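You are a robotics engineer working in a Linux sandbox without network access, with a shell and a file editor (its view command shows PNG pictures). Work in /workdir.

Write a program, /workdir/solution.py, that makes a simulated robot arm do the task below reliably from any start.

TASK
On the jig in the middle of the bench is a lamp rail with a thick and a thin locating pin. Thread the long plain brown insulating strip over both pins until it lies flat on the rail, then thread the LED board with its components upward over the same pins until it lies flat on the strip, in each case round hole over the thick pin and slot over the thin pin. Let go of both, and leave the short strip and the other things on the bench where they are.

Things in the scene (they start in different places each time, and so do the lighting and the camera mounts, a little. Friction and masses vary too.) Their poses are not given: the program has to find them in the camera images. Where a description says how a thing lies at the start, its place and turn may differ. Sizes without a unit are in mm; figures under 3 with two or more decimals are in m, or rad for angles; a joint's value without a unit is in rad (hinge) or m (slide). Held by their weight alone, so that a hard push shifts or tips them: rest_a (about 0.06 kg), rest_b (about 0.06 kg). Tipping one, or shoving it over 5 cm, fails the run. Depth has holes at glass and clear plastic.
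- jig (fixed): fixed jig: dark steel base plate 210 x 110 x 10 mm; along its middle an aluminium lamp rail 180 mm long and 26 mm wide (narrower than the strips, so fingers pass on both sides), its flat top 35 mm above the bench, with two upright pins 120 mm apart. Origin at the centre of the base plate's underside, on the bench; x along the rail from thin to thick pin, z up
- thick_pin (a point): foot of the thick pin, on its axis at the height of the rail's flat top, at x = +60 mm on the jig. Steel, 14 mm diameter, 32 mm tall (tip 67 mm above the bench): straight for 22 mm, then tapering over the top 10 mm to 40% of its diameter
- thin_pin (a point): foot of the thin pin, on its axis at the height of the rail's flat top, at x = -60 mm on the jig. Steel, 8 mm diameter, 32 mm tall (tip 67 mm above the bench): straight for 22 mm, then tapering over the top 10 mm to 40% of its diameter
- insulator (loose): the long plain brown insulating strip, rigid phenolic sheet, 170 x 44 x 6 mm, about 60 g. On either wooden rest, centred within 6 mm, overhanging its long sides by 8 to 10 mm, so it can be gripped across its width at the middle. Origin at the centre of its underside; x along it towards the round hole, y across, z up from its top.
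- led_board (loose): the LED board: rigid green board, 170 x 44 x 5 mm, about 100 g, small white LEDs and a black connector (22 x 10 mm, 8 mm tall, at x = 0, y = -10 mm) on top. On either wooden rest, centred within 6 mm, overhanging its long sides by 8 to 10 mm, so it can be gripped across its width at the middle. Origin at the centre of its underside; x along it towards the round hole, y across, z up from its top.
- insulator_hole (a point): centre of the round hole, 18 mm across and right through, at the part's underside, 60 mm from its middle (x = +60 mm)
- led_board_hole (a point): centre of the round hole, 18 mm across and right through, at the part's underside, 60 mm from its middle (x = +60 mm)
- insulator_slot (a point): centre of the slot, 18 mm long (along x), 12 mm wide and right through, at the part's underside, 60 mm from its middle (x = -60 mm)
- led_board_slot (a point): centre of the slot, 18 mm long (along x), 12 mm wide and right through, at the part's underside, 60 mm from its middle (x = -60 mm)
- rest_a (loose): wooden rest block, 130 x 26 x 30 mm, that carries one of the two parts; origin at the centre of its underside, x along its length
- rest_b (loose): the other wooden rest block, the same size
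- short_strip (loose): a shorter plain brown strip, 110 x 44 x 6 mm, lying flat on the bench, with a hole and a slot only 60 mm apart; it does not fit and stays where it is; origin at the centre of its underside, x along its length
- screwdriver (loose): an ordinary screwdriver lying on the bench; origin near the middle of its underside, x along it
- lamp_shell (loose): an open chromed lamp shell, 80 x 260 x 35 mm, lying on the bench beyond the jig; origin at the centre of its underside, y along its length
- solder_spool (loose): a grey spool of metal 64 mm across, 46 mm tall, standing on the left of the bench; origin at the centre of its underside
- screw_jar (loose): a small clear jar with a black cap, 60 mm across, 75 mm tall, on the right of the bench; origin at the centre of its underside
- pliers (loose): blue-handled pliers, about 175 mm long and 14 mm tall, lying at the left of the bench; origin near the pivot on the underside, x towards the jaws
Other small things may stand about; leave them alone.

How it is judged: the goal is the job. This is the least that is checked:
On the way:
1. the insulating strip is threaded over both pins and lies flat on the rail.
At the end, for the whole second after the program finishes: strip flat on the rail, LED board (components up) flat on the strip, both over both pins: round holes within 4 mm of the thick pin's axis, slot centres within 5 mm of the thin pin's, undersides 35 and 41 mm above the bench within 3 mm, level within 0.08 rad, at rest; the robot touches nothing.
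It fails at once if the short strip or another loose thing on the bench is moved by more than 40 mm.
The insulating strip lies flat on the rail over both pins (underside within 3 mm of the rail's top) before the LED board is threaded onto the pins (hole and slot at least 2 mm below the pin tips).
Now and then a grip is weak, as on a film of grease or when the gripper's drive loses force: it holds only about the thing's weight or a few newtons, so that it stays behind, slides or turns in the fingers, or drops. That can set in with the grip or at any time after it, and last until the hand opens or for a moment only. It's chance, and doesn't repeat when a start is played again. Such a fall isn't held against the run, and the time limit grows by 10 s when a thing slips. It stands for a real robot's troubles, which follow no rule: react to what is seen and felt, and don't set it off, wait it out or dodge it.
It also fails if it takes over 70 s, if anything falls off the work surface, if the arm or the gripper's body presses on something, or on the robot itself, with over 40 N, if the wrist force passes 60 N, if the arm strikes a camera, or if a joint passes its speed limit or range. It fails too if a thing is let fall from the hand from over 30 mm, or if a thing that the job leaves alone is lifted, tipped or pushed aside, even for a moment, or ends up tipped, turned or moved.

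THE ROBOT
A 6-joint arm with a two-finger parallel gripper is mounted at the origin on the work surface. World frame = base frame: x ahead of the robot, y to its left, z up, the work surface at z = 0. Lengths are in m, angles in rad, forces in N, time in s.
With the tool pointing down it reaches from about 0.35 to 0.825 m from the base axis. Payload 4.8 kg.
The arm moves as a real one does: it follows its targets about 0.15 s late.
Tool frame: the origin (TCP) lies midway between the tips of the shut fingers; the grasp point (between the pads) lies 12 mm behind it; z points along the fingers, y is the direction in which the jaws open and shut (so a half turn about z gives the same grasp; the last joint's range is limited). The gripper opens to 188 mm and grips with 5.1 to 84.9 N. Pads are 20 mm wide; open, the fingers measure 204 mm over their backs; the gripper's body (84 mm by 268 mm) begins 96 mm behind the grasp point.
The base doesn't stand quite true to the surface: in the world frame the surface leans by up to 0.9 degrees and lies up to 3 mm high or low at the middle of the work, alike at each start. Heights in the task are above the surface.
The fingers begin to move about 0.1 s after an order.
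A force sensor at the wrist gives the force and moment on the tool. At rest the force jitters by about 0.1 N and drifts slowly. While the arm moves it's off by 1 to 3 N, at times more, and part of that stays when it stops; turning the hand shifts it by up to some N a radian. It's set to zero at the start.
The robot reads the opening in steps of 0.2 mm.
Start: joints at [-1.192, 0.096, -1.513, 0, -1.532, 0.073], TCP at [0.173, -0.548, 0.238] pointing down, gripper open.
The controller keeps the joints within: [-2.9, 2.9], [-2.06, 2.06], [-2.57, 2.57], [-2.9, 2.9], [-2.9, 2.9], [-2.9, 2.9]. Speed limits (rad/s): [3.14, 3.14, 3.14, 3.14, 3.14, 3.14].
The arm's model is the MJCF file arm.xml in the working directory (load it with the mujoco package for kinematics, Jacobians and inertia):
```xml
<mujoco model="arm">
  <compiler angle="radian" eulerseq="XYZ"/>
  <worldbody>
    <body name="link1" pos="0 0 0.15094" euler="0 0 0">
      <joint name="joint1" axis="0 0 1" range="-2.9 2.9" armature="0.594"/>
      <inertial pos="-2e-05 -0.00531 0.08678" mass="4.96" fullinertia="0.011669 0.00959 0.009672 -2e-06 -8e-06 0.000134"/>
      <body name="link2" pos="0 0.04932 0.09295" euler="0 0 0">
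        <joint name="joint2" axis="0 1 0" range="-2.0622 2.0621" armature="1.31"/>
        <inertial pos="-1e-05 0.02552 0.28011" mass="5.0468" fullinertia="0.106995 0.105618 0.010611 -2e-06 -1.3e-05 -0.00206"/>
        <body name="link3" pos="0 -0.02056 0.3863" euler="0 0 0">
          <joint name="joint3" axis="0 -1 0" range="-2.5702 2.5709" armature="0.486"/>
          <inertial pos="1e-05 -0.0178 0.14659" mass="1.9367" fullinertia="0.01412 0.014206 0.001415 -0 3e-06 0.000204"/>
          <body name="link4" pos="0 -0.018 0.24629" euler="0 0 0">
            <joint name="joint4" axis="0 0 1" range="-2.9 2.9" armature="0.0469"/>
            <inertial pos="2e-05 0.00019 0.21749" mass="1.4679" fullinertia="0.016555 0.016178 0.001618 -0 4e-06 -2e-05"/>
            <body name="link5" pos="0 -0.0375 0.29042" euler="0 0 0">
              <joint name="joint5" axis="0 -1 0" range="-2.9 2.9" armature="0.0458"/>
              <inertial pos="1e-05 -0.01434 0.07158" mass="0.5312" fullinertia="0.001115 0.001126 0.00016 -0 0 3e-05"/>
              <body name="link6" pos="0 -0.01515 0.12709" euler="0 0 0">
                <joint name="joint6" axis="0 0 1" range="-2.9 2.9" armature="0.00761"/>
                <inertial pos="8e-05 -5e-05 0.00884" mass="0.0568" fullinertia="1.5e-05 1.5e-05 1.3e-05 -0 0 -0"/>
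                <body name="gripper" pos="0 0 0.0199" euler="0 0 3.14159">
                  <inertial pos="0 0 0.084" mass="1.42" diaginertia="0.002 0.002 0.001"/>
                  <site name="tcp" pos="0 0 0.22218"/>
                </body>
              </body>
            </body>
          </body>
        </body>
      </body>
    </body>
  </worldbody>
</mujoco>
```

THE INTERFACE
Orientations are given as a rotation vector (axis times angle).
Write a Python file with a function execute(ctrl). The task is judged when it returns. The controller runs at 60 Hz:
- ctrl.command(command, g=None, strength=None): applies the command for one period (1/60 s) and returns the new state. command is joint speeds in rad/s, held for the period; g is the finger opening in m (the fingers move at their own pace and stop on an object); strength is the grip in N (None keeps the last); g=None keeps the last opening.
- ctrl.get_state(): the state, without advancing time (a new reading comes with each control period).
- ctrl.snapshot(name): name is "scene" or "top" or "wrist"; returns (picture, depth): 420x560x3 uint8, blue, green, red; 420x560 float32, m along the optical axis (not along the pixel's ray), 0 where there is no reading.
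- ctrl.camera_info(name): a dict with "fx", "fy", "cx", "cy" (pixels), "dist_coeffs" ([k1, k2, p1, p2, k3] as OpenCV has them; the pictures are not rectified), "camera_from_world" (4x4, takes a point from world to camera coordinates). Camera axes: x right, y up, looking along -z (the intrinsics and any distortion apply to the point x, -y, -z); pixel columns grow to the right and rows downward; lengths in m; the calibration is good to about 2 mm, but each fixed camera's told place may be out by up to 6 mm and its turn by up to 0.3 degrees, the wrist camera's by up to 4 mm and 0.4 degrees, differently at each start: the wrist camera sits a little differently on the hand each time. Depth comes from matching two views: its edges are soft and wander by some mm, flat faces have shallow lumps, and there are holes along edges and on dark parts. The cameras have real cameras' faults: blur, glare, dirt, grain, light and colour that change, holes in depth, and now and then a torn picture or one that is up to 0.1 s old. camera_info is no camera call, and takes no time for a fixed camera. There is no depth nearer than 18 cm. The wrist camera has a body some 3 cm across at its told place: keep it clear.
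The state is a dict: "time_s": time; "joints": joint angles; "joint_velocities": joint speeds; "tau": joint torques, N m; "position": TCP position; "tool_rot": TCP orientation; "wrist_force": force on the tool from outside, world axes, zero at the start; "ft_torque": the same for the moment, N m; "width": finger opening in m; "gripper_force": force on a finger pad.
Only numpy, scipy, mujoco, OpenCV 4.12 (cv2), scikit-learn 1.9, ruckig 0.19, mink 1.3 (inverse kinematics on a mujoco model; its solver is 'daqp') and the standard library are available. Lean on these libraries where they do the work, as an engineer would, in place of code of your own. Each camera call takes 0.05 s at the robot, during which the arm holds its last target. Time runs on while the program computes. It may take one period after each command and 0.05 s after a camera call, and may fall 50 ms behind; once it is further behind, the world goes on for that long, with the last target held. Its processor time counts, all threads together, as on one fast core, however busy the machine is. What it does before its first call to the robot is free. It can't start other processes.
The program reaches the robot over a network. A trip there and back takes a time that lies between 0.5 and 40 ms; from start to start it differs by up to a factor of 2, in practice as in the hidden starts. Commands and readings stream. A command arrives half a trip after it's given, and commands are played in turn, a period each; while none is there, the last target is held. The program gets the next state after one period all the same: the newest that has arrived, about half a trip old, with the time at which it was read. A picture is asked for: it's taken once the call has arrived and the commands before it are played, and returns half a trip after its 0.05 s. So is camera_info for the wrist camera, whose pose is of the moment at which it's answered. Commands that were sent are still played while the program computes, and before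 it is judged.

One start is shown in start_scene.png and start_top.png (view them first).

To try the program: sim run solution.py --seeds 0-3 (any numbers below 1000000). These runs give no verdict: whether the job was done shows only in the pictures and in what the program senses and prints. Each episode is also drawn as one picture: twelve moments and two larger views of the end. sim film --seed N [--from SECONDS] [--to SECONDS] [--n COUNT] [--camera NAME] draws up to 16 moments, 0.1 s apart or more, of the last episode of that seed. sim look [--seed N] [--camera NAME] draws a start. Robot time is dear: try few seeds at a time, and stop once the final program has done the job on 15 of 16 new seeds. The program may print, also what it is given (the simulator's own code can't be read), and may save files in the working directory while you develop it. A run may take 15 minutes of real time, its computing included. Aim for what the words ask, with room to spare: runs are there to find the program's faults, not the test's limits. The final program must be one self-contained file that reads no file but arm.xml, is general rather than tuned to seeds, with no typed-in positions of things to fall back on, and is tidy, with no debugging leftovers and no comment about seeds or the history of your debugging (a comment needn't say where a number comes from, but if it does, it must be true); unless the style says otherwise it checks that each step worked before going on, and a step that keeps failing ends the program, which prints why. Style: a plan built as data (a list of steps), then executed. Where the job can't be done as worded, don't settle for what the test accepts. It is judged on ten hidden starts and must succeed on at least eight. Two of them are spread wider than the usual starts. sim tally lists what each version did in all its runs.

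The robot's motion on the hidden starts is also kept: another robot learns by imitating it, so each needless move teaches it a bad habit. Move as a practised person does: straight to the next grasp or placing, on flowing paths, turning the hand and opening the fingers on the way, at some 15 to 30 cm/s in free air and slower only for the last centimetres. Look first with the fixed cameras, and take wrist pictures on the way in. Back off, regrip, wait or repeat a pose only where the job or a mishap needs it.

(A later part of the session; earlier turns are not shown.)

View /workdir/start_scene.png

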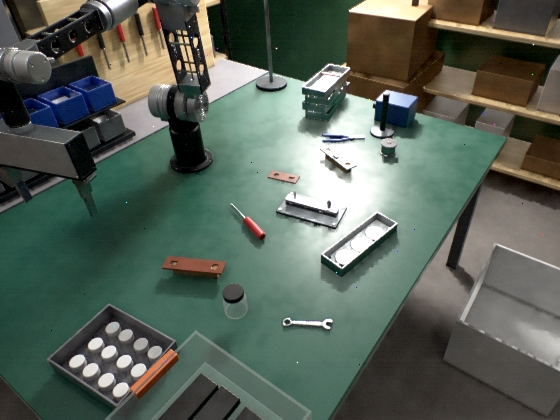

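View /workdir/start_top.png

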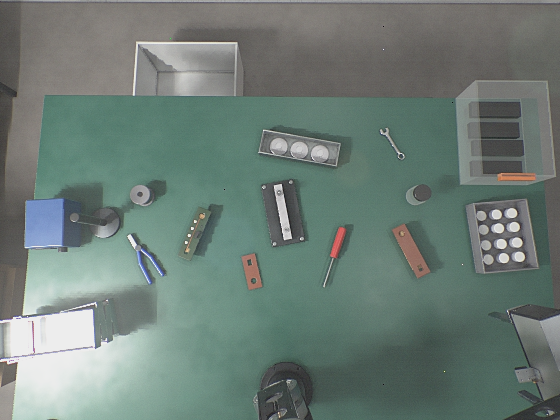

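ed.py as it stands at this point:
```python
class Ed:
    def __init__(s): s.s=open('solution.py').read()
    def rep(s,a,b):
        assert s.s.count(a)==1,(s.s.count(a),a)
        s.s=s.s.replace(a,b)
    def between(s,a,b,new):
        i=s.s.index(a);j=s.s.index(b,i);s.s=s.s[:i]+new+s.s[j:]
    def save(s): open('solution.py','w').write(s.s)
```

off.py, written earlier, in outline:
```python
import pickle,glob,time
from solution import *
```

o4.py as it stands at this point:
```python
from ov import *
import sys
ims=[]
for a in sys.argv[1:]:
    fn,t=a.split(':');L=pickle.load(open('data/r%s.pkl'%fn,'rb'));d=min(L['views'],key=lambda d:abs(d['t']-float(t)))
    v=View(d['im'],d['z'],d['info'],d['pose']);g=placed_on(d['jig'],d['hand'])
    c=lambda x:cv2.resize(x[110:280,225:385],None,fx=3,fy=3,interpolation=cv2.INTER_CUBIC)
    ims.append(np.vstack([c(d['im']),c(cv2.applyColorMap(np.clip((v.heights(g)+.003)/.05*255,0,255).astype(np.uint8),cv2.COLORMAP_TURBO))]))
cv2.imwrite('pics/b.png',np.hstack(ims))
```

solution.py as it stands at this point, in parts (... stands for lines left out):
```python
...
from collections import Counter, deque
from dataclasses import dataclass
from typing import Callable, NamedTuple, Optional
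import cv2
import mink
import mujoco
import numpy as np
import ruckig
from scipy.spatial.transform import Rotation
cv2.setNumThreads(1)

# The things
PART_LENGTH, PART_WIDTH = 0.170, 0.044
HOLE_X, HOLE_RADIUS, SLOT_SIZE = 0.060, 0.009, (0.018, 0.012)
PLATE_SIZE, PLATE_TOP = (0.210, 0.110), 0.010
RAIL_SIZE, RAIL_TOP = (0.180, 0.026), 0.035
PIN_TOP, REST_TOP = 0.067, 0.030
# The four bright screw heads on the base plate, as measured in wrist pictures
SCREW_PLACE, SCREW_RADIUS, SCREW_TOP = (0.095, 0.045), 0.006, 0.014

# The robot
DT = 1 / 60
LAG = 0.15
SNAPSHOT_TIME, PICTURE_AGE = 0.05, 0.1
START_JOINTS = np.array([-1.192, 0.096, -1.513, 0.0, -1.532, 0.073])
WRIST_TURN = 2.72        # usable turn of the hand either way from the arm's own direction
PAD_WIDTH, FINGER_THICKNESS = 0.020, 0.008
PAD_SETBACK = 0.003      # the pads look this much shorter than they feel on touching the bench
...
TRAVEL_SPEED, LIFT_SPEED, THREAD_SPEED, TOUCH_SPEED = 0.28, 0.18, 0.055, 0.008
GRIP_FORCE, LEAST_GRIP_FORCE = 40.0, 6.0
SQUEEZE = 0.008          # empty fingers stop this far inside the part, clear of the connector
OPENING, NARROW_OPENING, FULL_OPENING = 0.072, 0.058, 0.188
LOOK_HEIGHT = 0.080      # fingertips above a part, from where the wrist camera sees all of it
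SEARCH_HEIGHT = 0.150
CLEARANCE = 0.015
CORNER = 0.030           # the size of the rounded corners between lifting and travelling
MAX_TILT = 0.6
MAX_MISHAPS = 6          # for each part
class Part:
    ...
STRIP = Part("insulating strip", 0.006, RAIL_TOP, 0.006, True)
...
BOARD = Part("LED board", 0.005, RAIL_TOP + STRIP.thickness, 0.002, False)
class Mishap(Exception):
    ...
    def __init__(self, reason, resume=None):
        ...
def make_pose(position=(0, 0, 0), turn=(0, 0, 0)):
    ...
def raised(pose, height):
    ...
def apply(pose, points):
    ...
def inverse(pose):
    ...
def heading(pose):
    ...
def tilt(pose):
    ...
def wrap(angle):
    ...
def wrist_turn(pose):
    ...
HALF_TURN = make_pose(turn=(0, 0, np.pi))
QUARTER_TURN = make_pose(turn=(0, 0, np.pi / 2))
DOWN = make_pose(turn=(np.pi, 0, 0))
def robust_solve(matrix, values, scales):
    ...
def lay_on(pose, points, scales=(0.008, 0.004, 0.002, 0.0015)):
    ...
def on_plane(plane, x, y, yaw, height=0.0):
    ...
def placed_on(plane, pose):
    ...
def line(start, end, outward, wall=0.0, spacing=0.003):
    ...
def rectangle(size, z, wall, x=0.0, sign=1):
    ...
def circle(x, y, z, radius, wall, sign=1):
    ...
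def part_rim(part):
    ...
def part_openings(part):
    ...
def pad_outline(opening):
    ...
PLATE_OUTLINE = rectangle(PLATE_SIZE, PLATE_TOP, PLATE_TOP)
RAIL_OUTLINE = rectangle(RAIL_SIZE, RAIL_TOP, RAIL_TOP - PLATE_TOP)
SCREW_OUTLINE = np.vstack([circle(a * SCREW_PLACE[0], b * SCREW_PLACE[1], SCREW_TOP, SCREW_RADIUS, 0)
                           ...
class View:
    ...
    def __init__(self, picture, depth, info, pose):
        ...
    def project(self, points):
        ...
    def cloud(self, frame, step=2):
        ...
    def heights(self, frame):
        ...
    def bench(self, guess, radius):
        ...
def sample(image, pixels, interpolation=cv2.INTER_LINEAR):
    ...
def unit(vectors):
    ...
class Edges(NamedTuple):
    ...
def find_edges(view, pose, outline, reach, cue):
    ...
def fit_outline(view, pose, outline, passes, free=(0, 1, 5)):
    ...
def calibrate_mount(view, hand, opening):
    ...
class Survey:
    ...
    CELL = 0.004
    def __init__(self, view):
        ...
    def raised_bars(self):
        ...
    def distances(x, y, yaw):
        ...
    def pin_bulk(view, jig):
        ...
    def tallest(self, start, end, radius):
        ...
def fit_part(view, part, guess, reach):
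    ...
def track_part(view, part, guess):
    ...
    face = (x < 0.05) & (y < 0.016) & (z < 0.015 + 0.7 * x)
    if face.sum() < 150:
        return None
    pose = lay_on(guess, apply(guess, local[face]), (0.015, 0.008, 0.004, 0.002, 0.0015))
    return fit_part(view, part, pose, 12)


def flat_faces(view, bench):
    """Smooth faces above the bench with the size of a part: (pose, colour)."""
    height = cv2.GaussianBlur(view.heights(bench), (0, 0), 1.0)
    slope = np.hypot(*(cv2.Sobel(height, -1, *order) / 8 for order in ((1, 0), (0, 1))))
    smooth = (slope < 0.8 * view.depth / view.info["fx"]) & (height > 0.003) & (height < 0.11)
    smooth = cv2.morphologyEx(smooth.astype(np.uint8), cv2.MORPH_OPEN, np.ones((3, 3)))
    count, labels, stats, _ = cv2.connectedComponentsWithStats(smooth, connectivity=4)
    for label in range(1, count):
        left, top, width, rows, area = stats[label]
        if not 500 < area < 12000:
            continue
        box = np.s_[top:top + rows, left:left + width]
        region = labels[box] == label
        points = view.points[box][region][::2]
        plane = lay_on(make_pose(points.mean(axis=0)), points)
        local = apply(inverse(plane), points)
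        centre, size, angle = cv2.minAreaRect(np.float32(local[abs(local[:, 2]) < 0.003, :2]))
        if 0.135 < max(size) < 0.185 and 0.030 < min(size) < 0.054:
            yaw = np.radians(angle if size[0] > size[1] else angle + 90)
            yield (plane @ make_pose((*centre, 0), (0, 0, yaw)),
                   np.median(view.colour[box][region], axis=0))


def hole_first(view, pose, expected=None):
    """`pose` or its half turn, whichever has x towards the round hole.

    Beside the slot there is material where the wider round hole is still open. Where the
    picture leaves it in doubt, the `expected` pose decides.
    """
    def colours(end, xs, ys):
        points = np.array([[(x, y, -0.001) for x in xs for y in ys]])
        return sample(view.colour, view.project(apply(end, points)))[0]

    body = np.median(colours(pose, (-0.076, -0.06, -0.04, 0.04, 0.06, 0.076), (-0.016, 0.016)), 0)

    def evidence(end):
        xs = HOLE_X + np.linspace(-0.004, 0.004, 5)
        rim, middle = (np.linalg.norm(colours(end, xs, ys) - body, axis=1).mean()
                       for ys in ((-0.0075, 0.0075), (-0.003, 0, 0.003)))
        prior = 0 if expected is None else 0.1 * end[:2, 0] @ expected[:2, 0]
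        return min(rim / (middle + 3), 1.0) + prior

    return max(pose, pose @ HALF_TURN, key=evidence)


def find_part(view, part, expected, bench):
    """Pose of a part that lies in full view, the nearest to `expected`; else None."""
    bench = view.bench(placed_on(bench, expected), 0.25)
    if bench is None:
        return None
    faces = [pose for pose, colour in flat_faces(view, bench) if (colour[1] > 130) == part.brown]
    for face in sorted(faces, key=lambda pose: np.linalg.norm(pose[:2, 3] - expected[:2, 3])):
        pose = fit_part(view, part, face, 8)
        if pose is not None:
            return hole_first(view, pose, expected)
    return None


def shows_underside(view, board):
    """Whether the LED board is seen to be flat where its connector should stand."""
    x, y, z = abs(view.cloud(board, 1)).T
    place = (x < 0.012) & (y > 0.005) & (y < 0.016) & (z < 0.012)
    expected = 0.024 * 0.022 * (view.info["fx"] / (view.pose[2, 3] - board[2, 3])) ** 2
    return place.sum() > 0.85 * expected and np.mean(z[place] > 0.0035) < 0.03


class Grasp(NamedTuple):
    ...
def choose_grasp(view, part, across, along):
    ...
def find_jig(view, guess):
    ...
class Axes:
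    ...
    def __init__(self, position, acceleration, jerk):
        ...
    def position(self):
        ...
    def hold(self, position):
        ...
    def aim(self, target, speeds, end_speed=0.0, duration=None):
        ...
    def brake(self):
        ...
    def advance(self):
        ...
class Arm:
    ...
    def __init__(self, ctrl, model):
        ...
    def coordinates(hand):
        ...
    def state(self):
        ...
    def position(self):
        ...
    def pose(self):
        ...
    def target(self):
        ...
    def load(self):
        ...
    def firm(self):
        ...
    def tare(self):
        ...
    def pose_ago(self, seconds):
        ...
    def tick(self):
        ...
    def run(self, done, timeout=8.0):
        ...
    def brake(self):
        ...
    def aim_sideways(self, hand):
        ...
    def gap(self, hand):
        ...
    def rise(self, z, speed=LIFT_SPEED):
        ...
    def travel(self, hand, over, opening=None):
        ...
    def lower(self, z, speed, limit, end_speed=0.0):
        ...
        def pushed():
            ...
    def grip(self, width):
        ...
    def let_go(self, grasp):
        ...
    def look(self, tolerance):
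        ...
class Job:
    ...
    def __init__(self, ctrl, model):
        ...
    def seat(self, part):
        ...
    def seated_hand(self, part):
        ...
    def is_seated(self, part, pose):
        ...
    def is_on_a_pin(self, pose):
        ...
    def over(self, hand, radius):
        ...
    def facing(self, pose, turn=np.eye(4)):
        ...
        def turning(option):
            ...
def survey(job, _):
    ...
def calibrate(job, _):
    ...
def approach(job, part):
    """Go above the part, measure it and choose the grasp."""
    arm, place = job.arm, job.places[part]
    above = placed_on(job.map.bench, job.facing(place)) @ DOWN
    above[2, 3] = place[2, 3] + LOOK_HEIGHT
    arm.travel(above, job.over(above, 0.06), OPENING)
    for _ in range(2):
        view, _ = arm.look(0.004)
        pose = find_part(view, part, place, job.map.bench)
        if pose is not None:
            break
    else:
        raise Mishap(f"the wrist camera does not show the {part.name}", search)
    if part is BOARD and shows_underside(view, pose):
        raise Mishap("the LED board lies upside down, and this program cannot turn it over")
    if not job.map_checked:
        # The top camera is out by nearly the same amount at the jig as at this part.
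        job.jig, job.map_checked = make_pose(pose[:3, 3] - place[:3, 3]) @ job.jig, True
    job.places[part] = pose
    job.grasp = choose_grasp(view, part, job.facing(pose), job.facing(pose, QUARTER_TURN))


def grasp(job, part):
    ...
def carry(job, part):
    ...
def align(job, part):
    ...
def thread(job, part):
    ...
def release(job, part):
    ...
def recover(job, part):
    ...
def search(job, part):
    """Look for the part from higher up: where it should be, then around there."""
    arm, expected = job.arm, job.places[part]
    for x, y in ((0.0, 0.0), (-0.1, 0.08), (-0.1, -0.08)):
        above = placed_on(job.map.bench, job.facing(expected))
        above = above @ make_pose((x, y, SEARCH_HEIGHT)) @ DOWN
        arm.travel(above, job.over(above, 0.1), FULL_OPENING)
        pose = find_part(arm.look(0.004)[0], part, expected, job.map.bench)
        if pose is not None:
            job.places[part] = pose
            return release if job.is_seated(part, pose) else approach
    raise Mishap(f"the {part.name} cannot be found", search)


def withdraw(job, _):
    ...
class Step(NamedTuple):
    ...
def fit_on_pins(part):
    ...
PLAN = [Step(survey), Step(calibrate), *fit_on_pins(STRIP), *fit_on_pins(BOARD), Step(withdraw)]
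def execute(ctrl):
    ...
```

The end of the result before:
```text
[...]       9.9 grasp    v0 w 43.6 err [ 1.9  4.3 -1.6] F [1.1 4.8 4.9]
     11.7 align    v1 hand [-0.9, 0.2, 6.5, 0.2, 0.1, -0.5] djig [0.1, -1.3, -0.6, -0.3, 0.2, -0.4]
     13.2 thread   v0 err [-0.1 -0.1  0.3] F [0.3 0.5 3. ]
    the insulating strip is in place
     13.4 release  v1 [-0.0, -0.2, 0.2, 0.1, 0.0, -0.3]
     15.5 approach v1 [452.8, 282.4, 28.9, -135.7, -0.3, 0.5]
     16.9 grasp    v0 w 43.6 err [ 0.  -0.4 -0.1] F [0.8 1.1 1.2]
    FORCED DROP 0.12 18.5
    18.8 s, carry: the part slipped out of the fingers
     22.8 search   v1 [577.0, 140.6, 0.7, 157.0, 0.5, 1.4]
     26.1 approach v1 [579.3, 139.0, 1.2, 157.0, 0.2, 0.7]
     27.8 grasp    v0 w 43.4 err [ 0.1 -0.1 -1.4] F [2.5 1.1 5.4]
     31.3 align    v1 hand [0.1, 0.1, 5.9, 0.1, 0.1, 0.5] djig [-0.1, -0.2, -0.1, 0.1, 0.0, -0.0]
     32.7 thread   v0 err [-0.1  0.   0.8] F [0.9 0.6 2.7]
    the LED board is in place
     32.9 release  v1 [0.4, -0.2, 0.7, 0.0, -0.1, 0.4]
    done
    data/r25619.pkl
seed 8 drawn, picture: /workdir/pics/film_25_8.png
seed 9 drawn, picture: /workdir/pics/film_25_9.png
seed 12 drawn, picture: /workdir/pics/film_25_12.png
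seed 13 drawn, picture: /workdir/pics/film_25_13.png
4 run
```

```bash
cd /workdir; sed -i 's/x\[110:280,225:385\],None,fx=3,fy=3/x[60:280,150:450],None,fx=1.7,fy=1.7/' o4.py; python o4.py 25615:9.3 25615:20.9 25614:9.3 25619:20
```

View /workdir/pics/b.png

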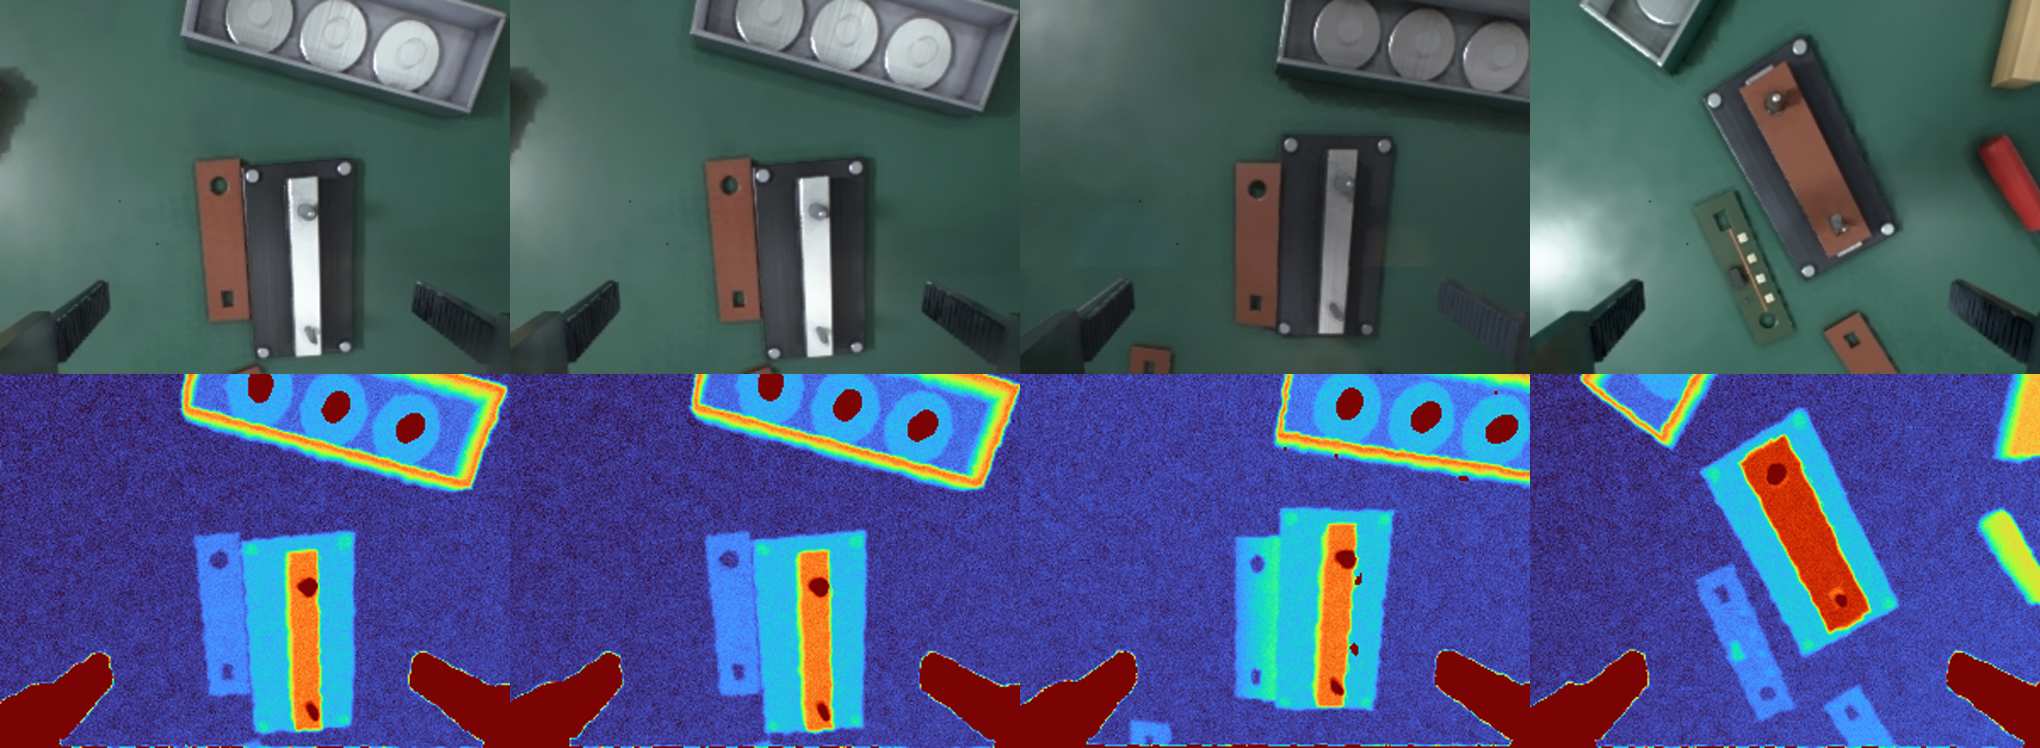

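```bash
cd /workdir; python - <<'E'
from ed import Ed
e=Ed()
e.between("def flat_faces","def hole_first",'''def smooth_pixels(view, bench, jig):
    """Where the view shows a smooth face above the bench, other than the jig's base plate."""
    height = cv2.GaussianBlur(view.heights(bench), (0, 0), 1.0)
    slope = np.hypot(*(cv2.Sobel(height, -1, *order) / 8 for order in ((1, 0), (0, 1))))
    extent = np.array([*PLATE_SIZE, 0]) / 2 + (0.003, 0.003, PLATE_TOP + 0.003)
    plate = cv2.inRange(cv2.transform(view.points, inverse(jig)[:3]), -extent, extent) > 0
    return (slope < 0.8 * view.depth / view.info["fx"]) & (height > 0.003) & (height < 0.11) & ~plate


def part_sized_faces(view, mask):
    """The flat regions of `mask` that have the size of a part: (pose, colour)."""
    mask = cv2.morphologyEx(mask.astype(np.uint8), cv2.MORPH_OPEN, np.ones((3, 3)))
    count, labels, stats, _ = cv2.connectedComponentsWithStats(mask, connectivity=4)
    for label in range(1, count):
        left, top, width, rows, area = stats[label]
        if not 500 < area < 12000:
            continue
        box = np.s_[top:top + rows, left:left + width]
        region = labels[box] == label
        points = view.points[box][region][::2]
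        plane = lay_on(make_pose(points.mean(axis=0)), points)
        local = apply(inverse(plane), points)
        flat = np.float32(local[abs(local[:, 2]) < 0.003, :2])
        if len(flat) < 100:
            continue
        centre, size, angle = cv2.minAreaRect(flat)
        if 0.135 < max(size) < 0.185 and 0.028 < min(size) < 0.054:
            yaw = np.radians(angle if size[0] > size[1] else angle + 90)
            yield (plane @ make_pose((*centre, 0), (0, 0, yaw)),
                   np.median(view.colour[box][region], axis=0))


''')
e.between("def find_part","def shows_underside",'''def find_part(view, part, expected, jig):
    """Pose of a part that lies in full view, the nearest to `expected`; else None."""
    def distance(pose):
        return np.linalg.norm(pose[:2, 3] - expected[:2, 3])

    bench = view.bench(placed_on(jig, expected), 0.25)
    if bench is None:
        return None
    smooth = smooth_pixels(view, bench, placed_on(bench, jig))
    # Colour also parts it from a thing of its own height that it touches.
    own_colour = (cv2.blur(view.colour[..., 1], (3, 3)) > BROWN) == part.brown
    for mask in (smooth, smooth & own_colour):
        faces = [pose for pose, colour in part_sized_faces(view, mask)
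                 if (colour[1] > BROWN) == part.brown and distance(pose) < 0.3]
        for face in sorted(faces, key=distance):
            pose = fit_part(view, part, face, 8)
            if pose is not None:
                return hole_first(view, pose, expected)
    return None


''')
e.rep("PIN_TOP, REST_TOP = 0.067, 0.030\n","PIN_TOP, REST_TOP = 0.067, 0.030\nBROWN = 130              # on OpenCV's green-red scale (Lab), where grey is 128\n")
e.rep("place, job.map.bench)\n        if pose","place, job.jig)\n        if pose")
e.rep("expected, job.map.bench)","expected, job.jig)")
e.save()
E
cat > rp.py <<'E'
from off import *
import sys
for fn in sys.argv[1:]:
    L=pickle.load(open(fn,'rb'))
    for d in L['views']:
        if d['step'][0] not in('search','approach'):continue
        part=STRIP if 'strip' in d['step'][1] else BOARD;t=time.time()
        v=View(d['im'],d['z'],d['info'],d['pose']);p=find_part(v,part,d['places'][part.name],d['jig']);t=time.time()-t
        if p is None or d['step'][0]=='search':print(fn,d['step'],d['t'],f(p),'%.3f'%t)
E
python rp.py data/r*.pkl
```

```text
data/r14191.pkl ('search', 'insulating strip') 11.325 [655.27  17.61  40.37  -8.93   0.02  -0.52] 0.012
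data/r14193.pkl ('search', 'insulating strip') 9.6417 [649.33  12.58  38.91 -19.17  -0.11  -0.93] 0.012
data/r19235.pkl ('search', 'insulating strip') 9.325 [535.8   47.72   4.28  19.32   0.4   -0.55] 0.011
data/r19235.pkl ('search', 'insulating strip') 11.0417 [535.09  45.75   4.71  19.38   0.22  -1.  ] 0.012
data/r19235.pkl ('search', 'insulating strip') 12.75 [535.2   45.88   4.73  19.32   0.25  -1.34] 0.012
data/r19235.pkl ('search', 'insulating strip') 14.45 [535.15  45.89   4.8   19.32   0.2   -0.99] 0.012
data/r19235.pkl ('search', 'insulating strip') 16.1583 [534.95  45.79   4.74  19.37   0.17  -1.11] 0.012
data/r19235.pkl ('search', 'insulating strip') 17.8667 [535.07  45.82   4.79  19.31   0.26  -0.82] 0.012
data/r19237.pkl ('search', 'insulating strip') 9.5583 [577.95 138.59   4.2   16.02  -0.11  -0.66] 0.012
data/r19237.pkl ('search', 'LED board') 27.2167 [ 531.23 -134.96    7.49   14.51   -0.15   -0.8 ] 0.012
data/r19239.pkl ('search', 'insulating strip') 7.6167 [611.78 -82.02  11.91   9.56  -3.34   4.67] 0.013
data/r19239.pkl ('search', 'LED board') 23.2417 [619.49  92.16   7.49 -25.07  -0.44  15.99] 0.012
data/r19241.pkl ('search', 'insulating strip') 8.9 [533.32  16.86   1.76 -32.29  -0.46  -0.72] 0.011
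data/r19241.pkl ('search', 'LED board') 22.625 [ 507.21 -242.63    4.84  -18.73   -0.28   -0.84] 0.012
data/r25614.pkl ('search', 'insulating strip') 9.3583 [575.54  77.19   9.99  18.87  -0.08 -14.49] 0.013
data/r25614.pkl ('search', 'insulating strip') 10.6417 [574.87  76.57  10.56  18.71  -0.06 -14.32] 0.013
data/r25614.pkl ('search', 'insulating strip') 12.0083 [575.97  76.97  10.24  18.69  -0.09 -13.97] 0.012
data/r25614.pkl ('search', 'insulating strip') 13.2667 [575.33  77.29   9.97  18.71  -0.01 -13.73] 0.012
data/r25614.pkl ('search', 'insulating strip') 14.55 [574.89  76.58  10.62  18.75  -0.12 -14.18] 0.012
data/r25614.pkl ('search', 'insulating strip') 15.9167 [575.92  76.95  10.16  18.69  -0.01 -13.94] 0.011
data/r25614.pkl ('search', 'insulating strip') 17.1667 [575.3   77.31   9.88  18.76  -0.05 -14.44] 0.012
data/r25614.pkl ('search', 'insulating strip') 18.45 [574.92  76.6   10.55  18.74  -0.07 -14.45] 0.011
data/r25614.pkl ('search', 'insulating strip') 19.825 [575.89  76.96  10.22  18.7   -0.15 -13.9 ] 0.010
data/r25614.pkl ('search', 'insulating strip') 21.075 [575.32  77.31   9.99  18.74  -0.03 -14.62] 0.011
data/r25614.pkl ('search', 'insulating strip') 22.3583 [574.88  76.59  10.59  18.75  -0.19 -14.43] 0.011
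data/r25614.pkl ('search', 'insulating strip') 23.725 [575.98  76.96  10.23  18.67  -0.11 -13.82] 0.010
data/r25614.pkl ('search', 'LED board') 39.05 [616.4  -89.38  12.69  13.83  -0.47  15.68] 0.011
data/r25615.pkl ('search', 'insulating strip') 9.3083 [537.97  44.47   4.64  18.91   0.35  -0.64] 0.011
data/r25615.pkl ('search', 'insulating strip') 10.5583 [537.5   43.7    4.98  18.76   0.31  -1.21] 0.012
data/r25615.pkl ('search', 'insulating strip') 11.9417 [539.11  43.76   4.42  18.76   0.25  -1.49] 0.012
data/r25615.pkl ('search', 'insulating strip') 13.175 [538.17  44.92   4.8   18.92   0.33  -0.64] 0.011
data/r25615.pkl ('search', 'insulating strip') 14.4333 [537.61  43.67   5.08  18.96   0.33  -1.23] 0.012
data/r25615.pkl ('search', 'insulating strip') 15.8167 [539.16  43.7    4.46  18.78   0.25  -0.96] 0.012
data/r25615.pkl ('search', 'insulating strip') 17.05 [538.11  44.51   4.78  18.88   0.3   -1.01] 0.011
data/r25615.pkl ('search', 'insulating strip') 18.3083 [537.56  43.65   4.98  18.98   0.28  -1.31] 0.012
data/r25615.pkl ('search', 'insulating strip') 19.6917 [539.11  43.75   4.38  18.8    0.21  -1.19] 0.011
data/r25615.pkl ('search', 'insulating strip') 20.925 [538.09  44.52   4.73  18.89   0.34  -0.76] 0.012
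data/r25615.pkl ('approach', 'insulating strip') 23.3833 None 0.008
data/r25615.pkl ('approach', 'insulating strip') 23.4333 None 0.008
data/r25615.pkl ('search', 'insulating strip') 24.25 None 0.007
data/r25615.pkl ('search', 'insulating strip') 25.5083 None 0.007
data/r25615.pkl ('search', 'insulating strip') 26.825 None 0.007
data/r25615.pkl ('search', 'insulating strip') 28.1083 None 0.007
data/r25615.pkl ('search', 'insulating strip') 29.3583 None 0.007
data/r25615.pkl ('search', 'insulating strip') 30.6667 None 0.007
data/r25616.pkl ('search', 'insulating strip') 6.65 [ 612.02 -124.29    9.09  -22.26   -0.35   -0.21] 0.010
data/r25616.pkl ('search', 'insulating strip') 7.85 [ 610.64 -124.57    8.8   -22.36   -0.37   -0.4 ] 0.011
data/r25616.pkl ('search', 'insulating strip') 9.2 [ 612.07 -125.38    9.22  -22.44   -0.32   -0.73] 0.011
data/r25616.pkl ('search', 'LED board') 24.6083 [659.89  55.8    6.37 -19.82  -0.32  -0.33] 0.010
data/r25619.pkl ('search', 'insulating strip') 6.9417 [562.52 -95.     5.54 -13.29  -0.51  -0.91] 0.011
data/r25619.pkl ('search', 'LED board') 22.7833 [577.01 140.57   0.7  157.03   0.53   1.4 ] 0.012
```

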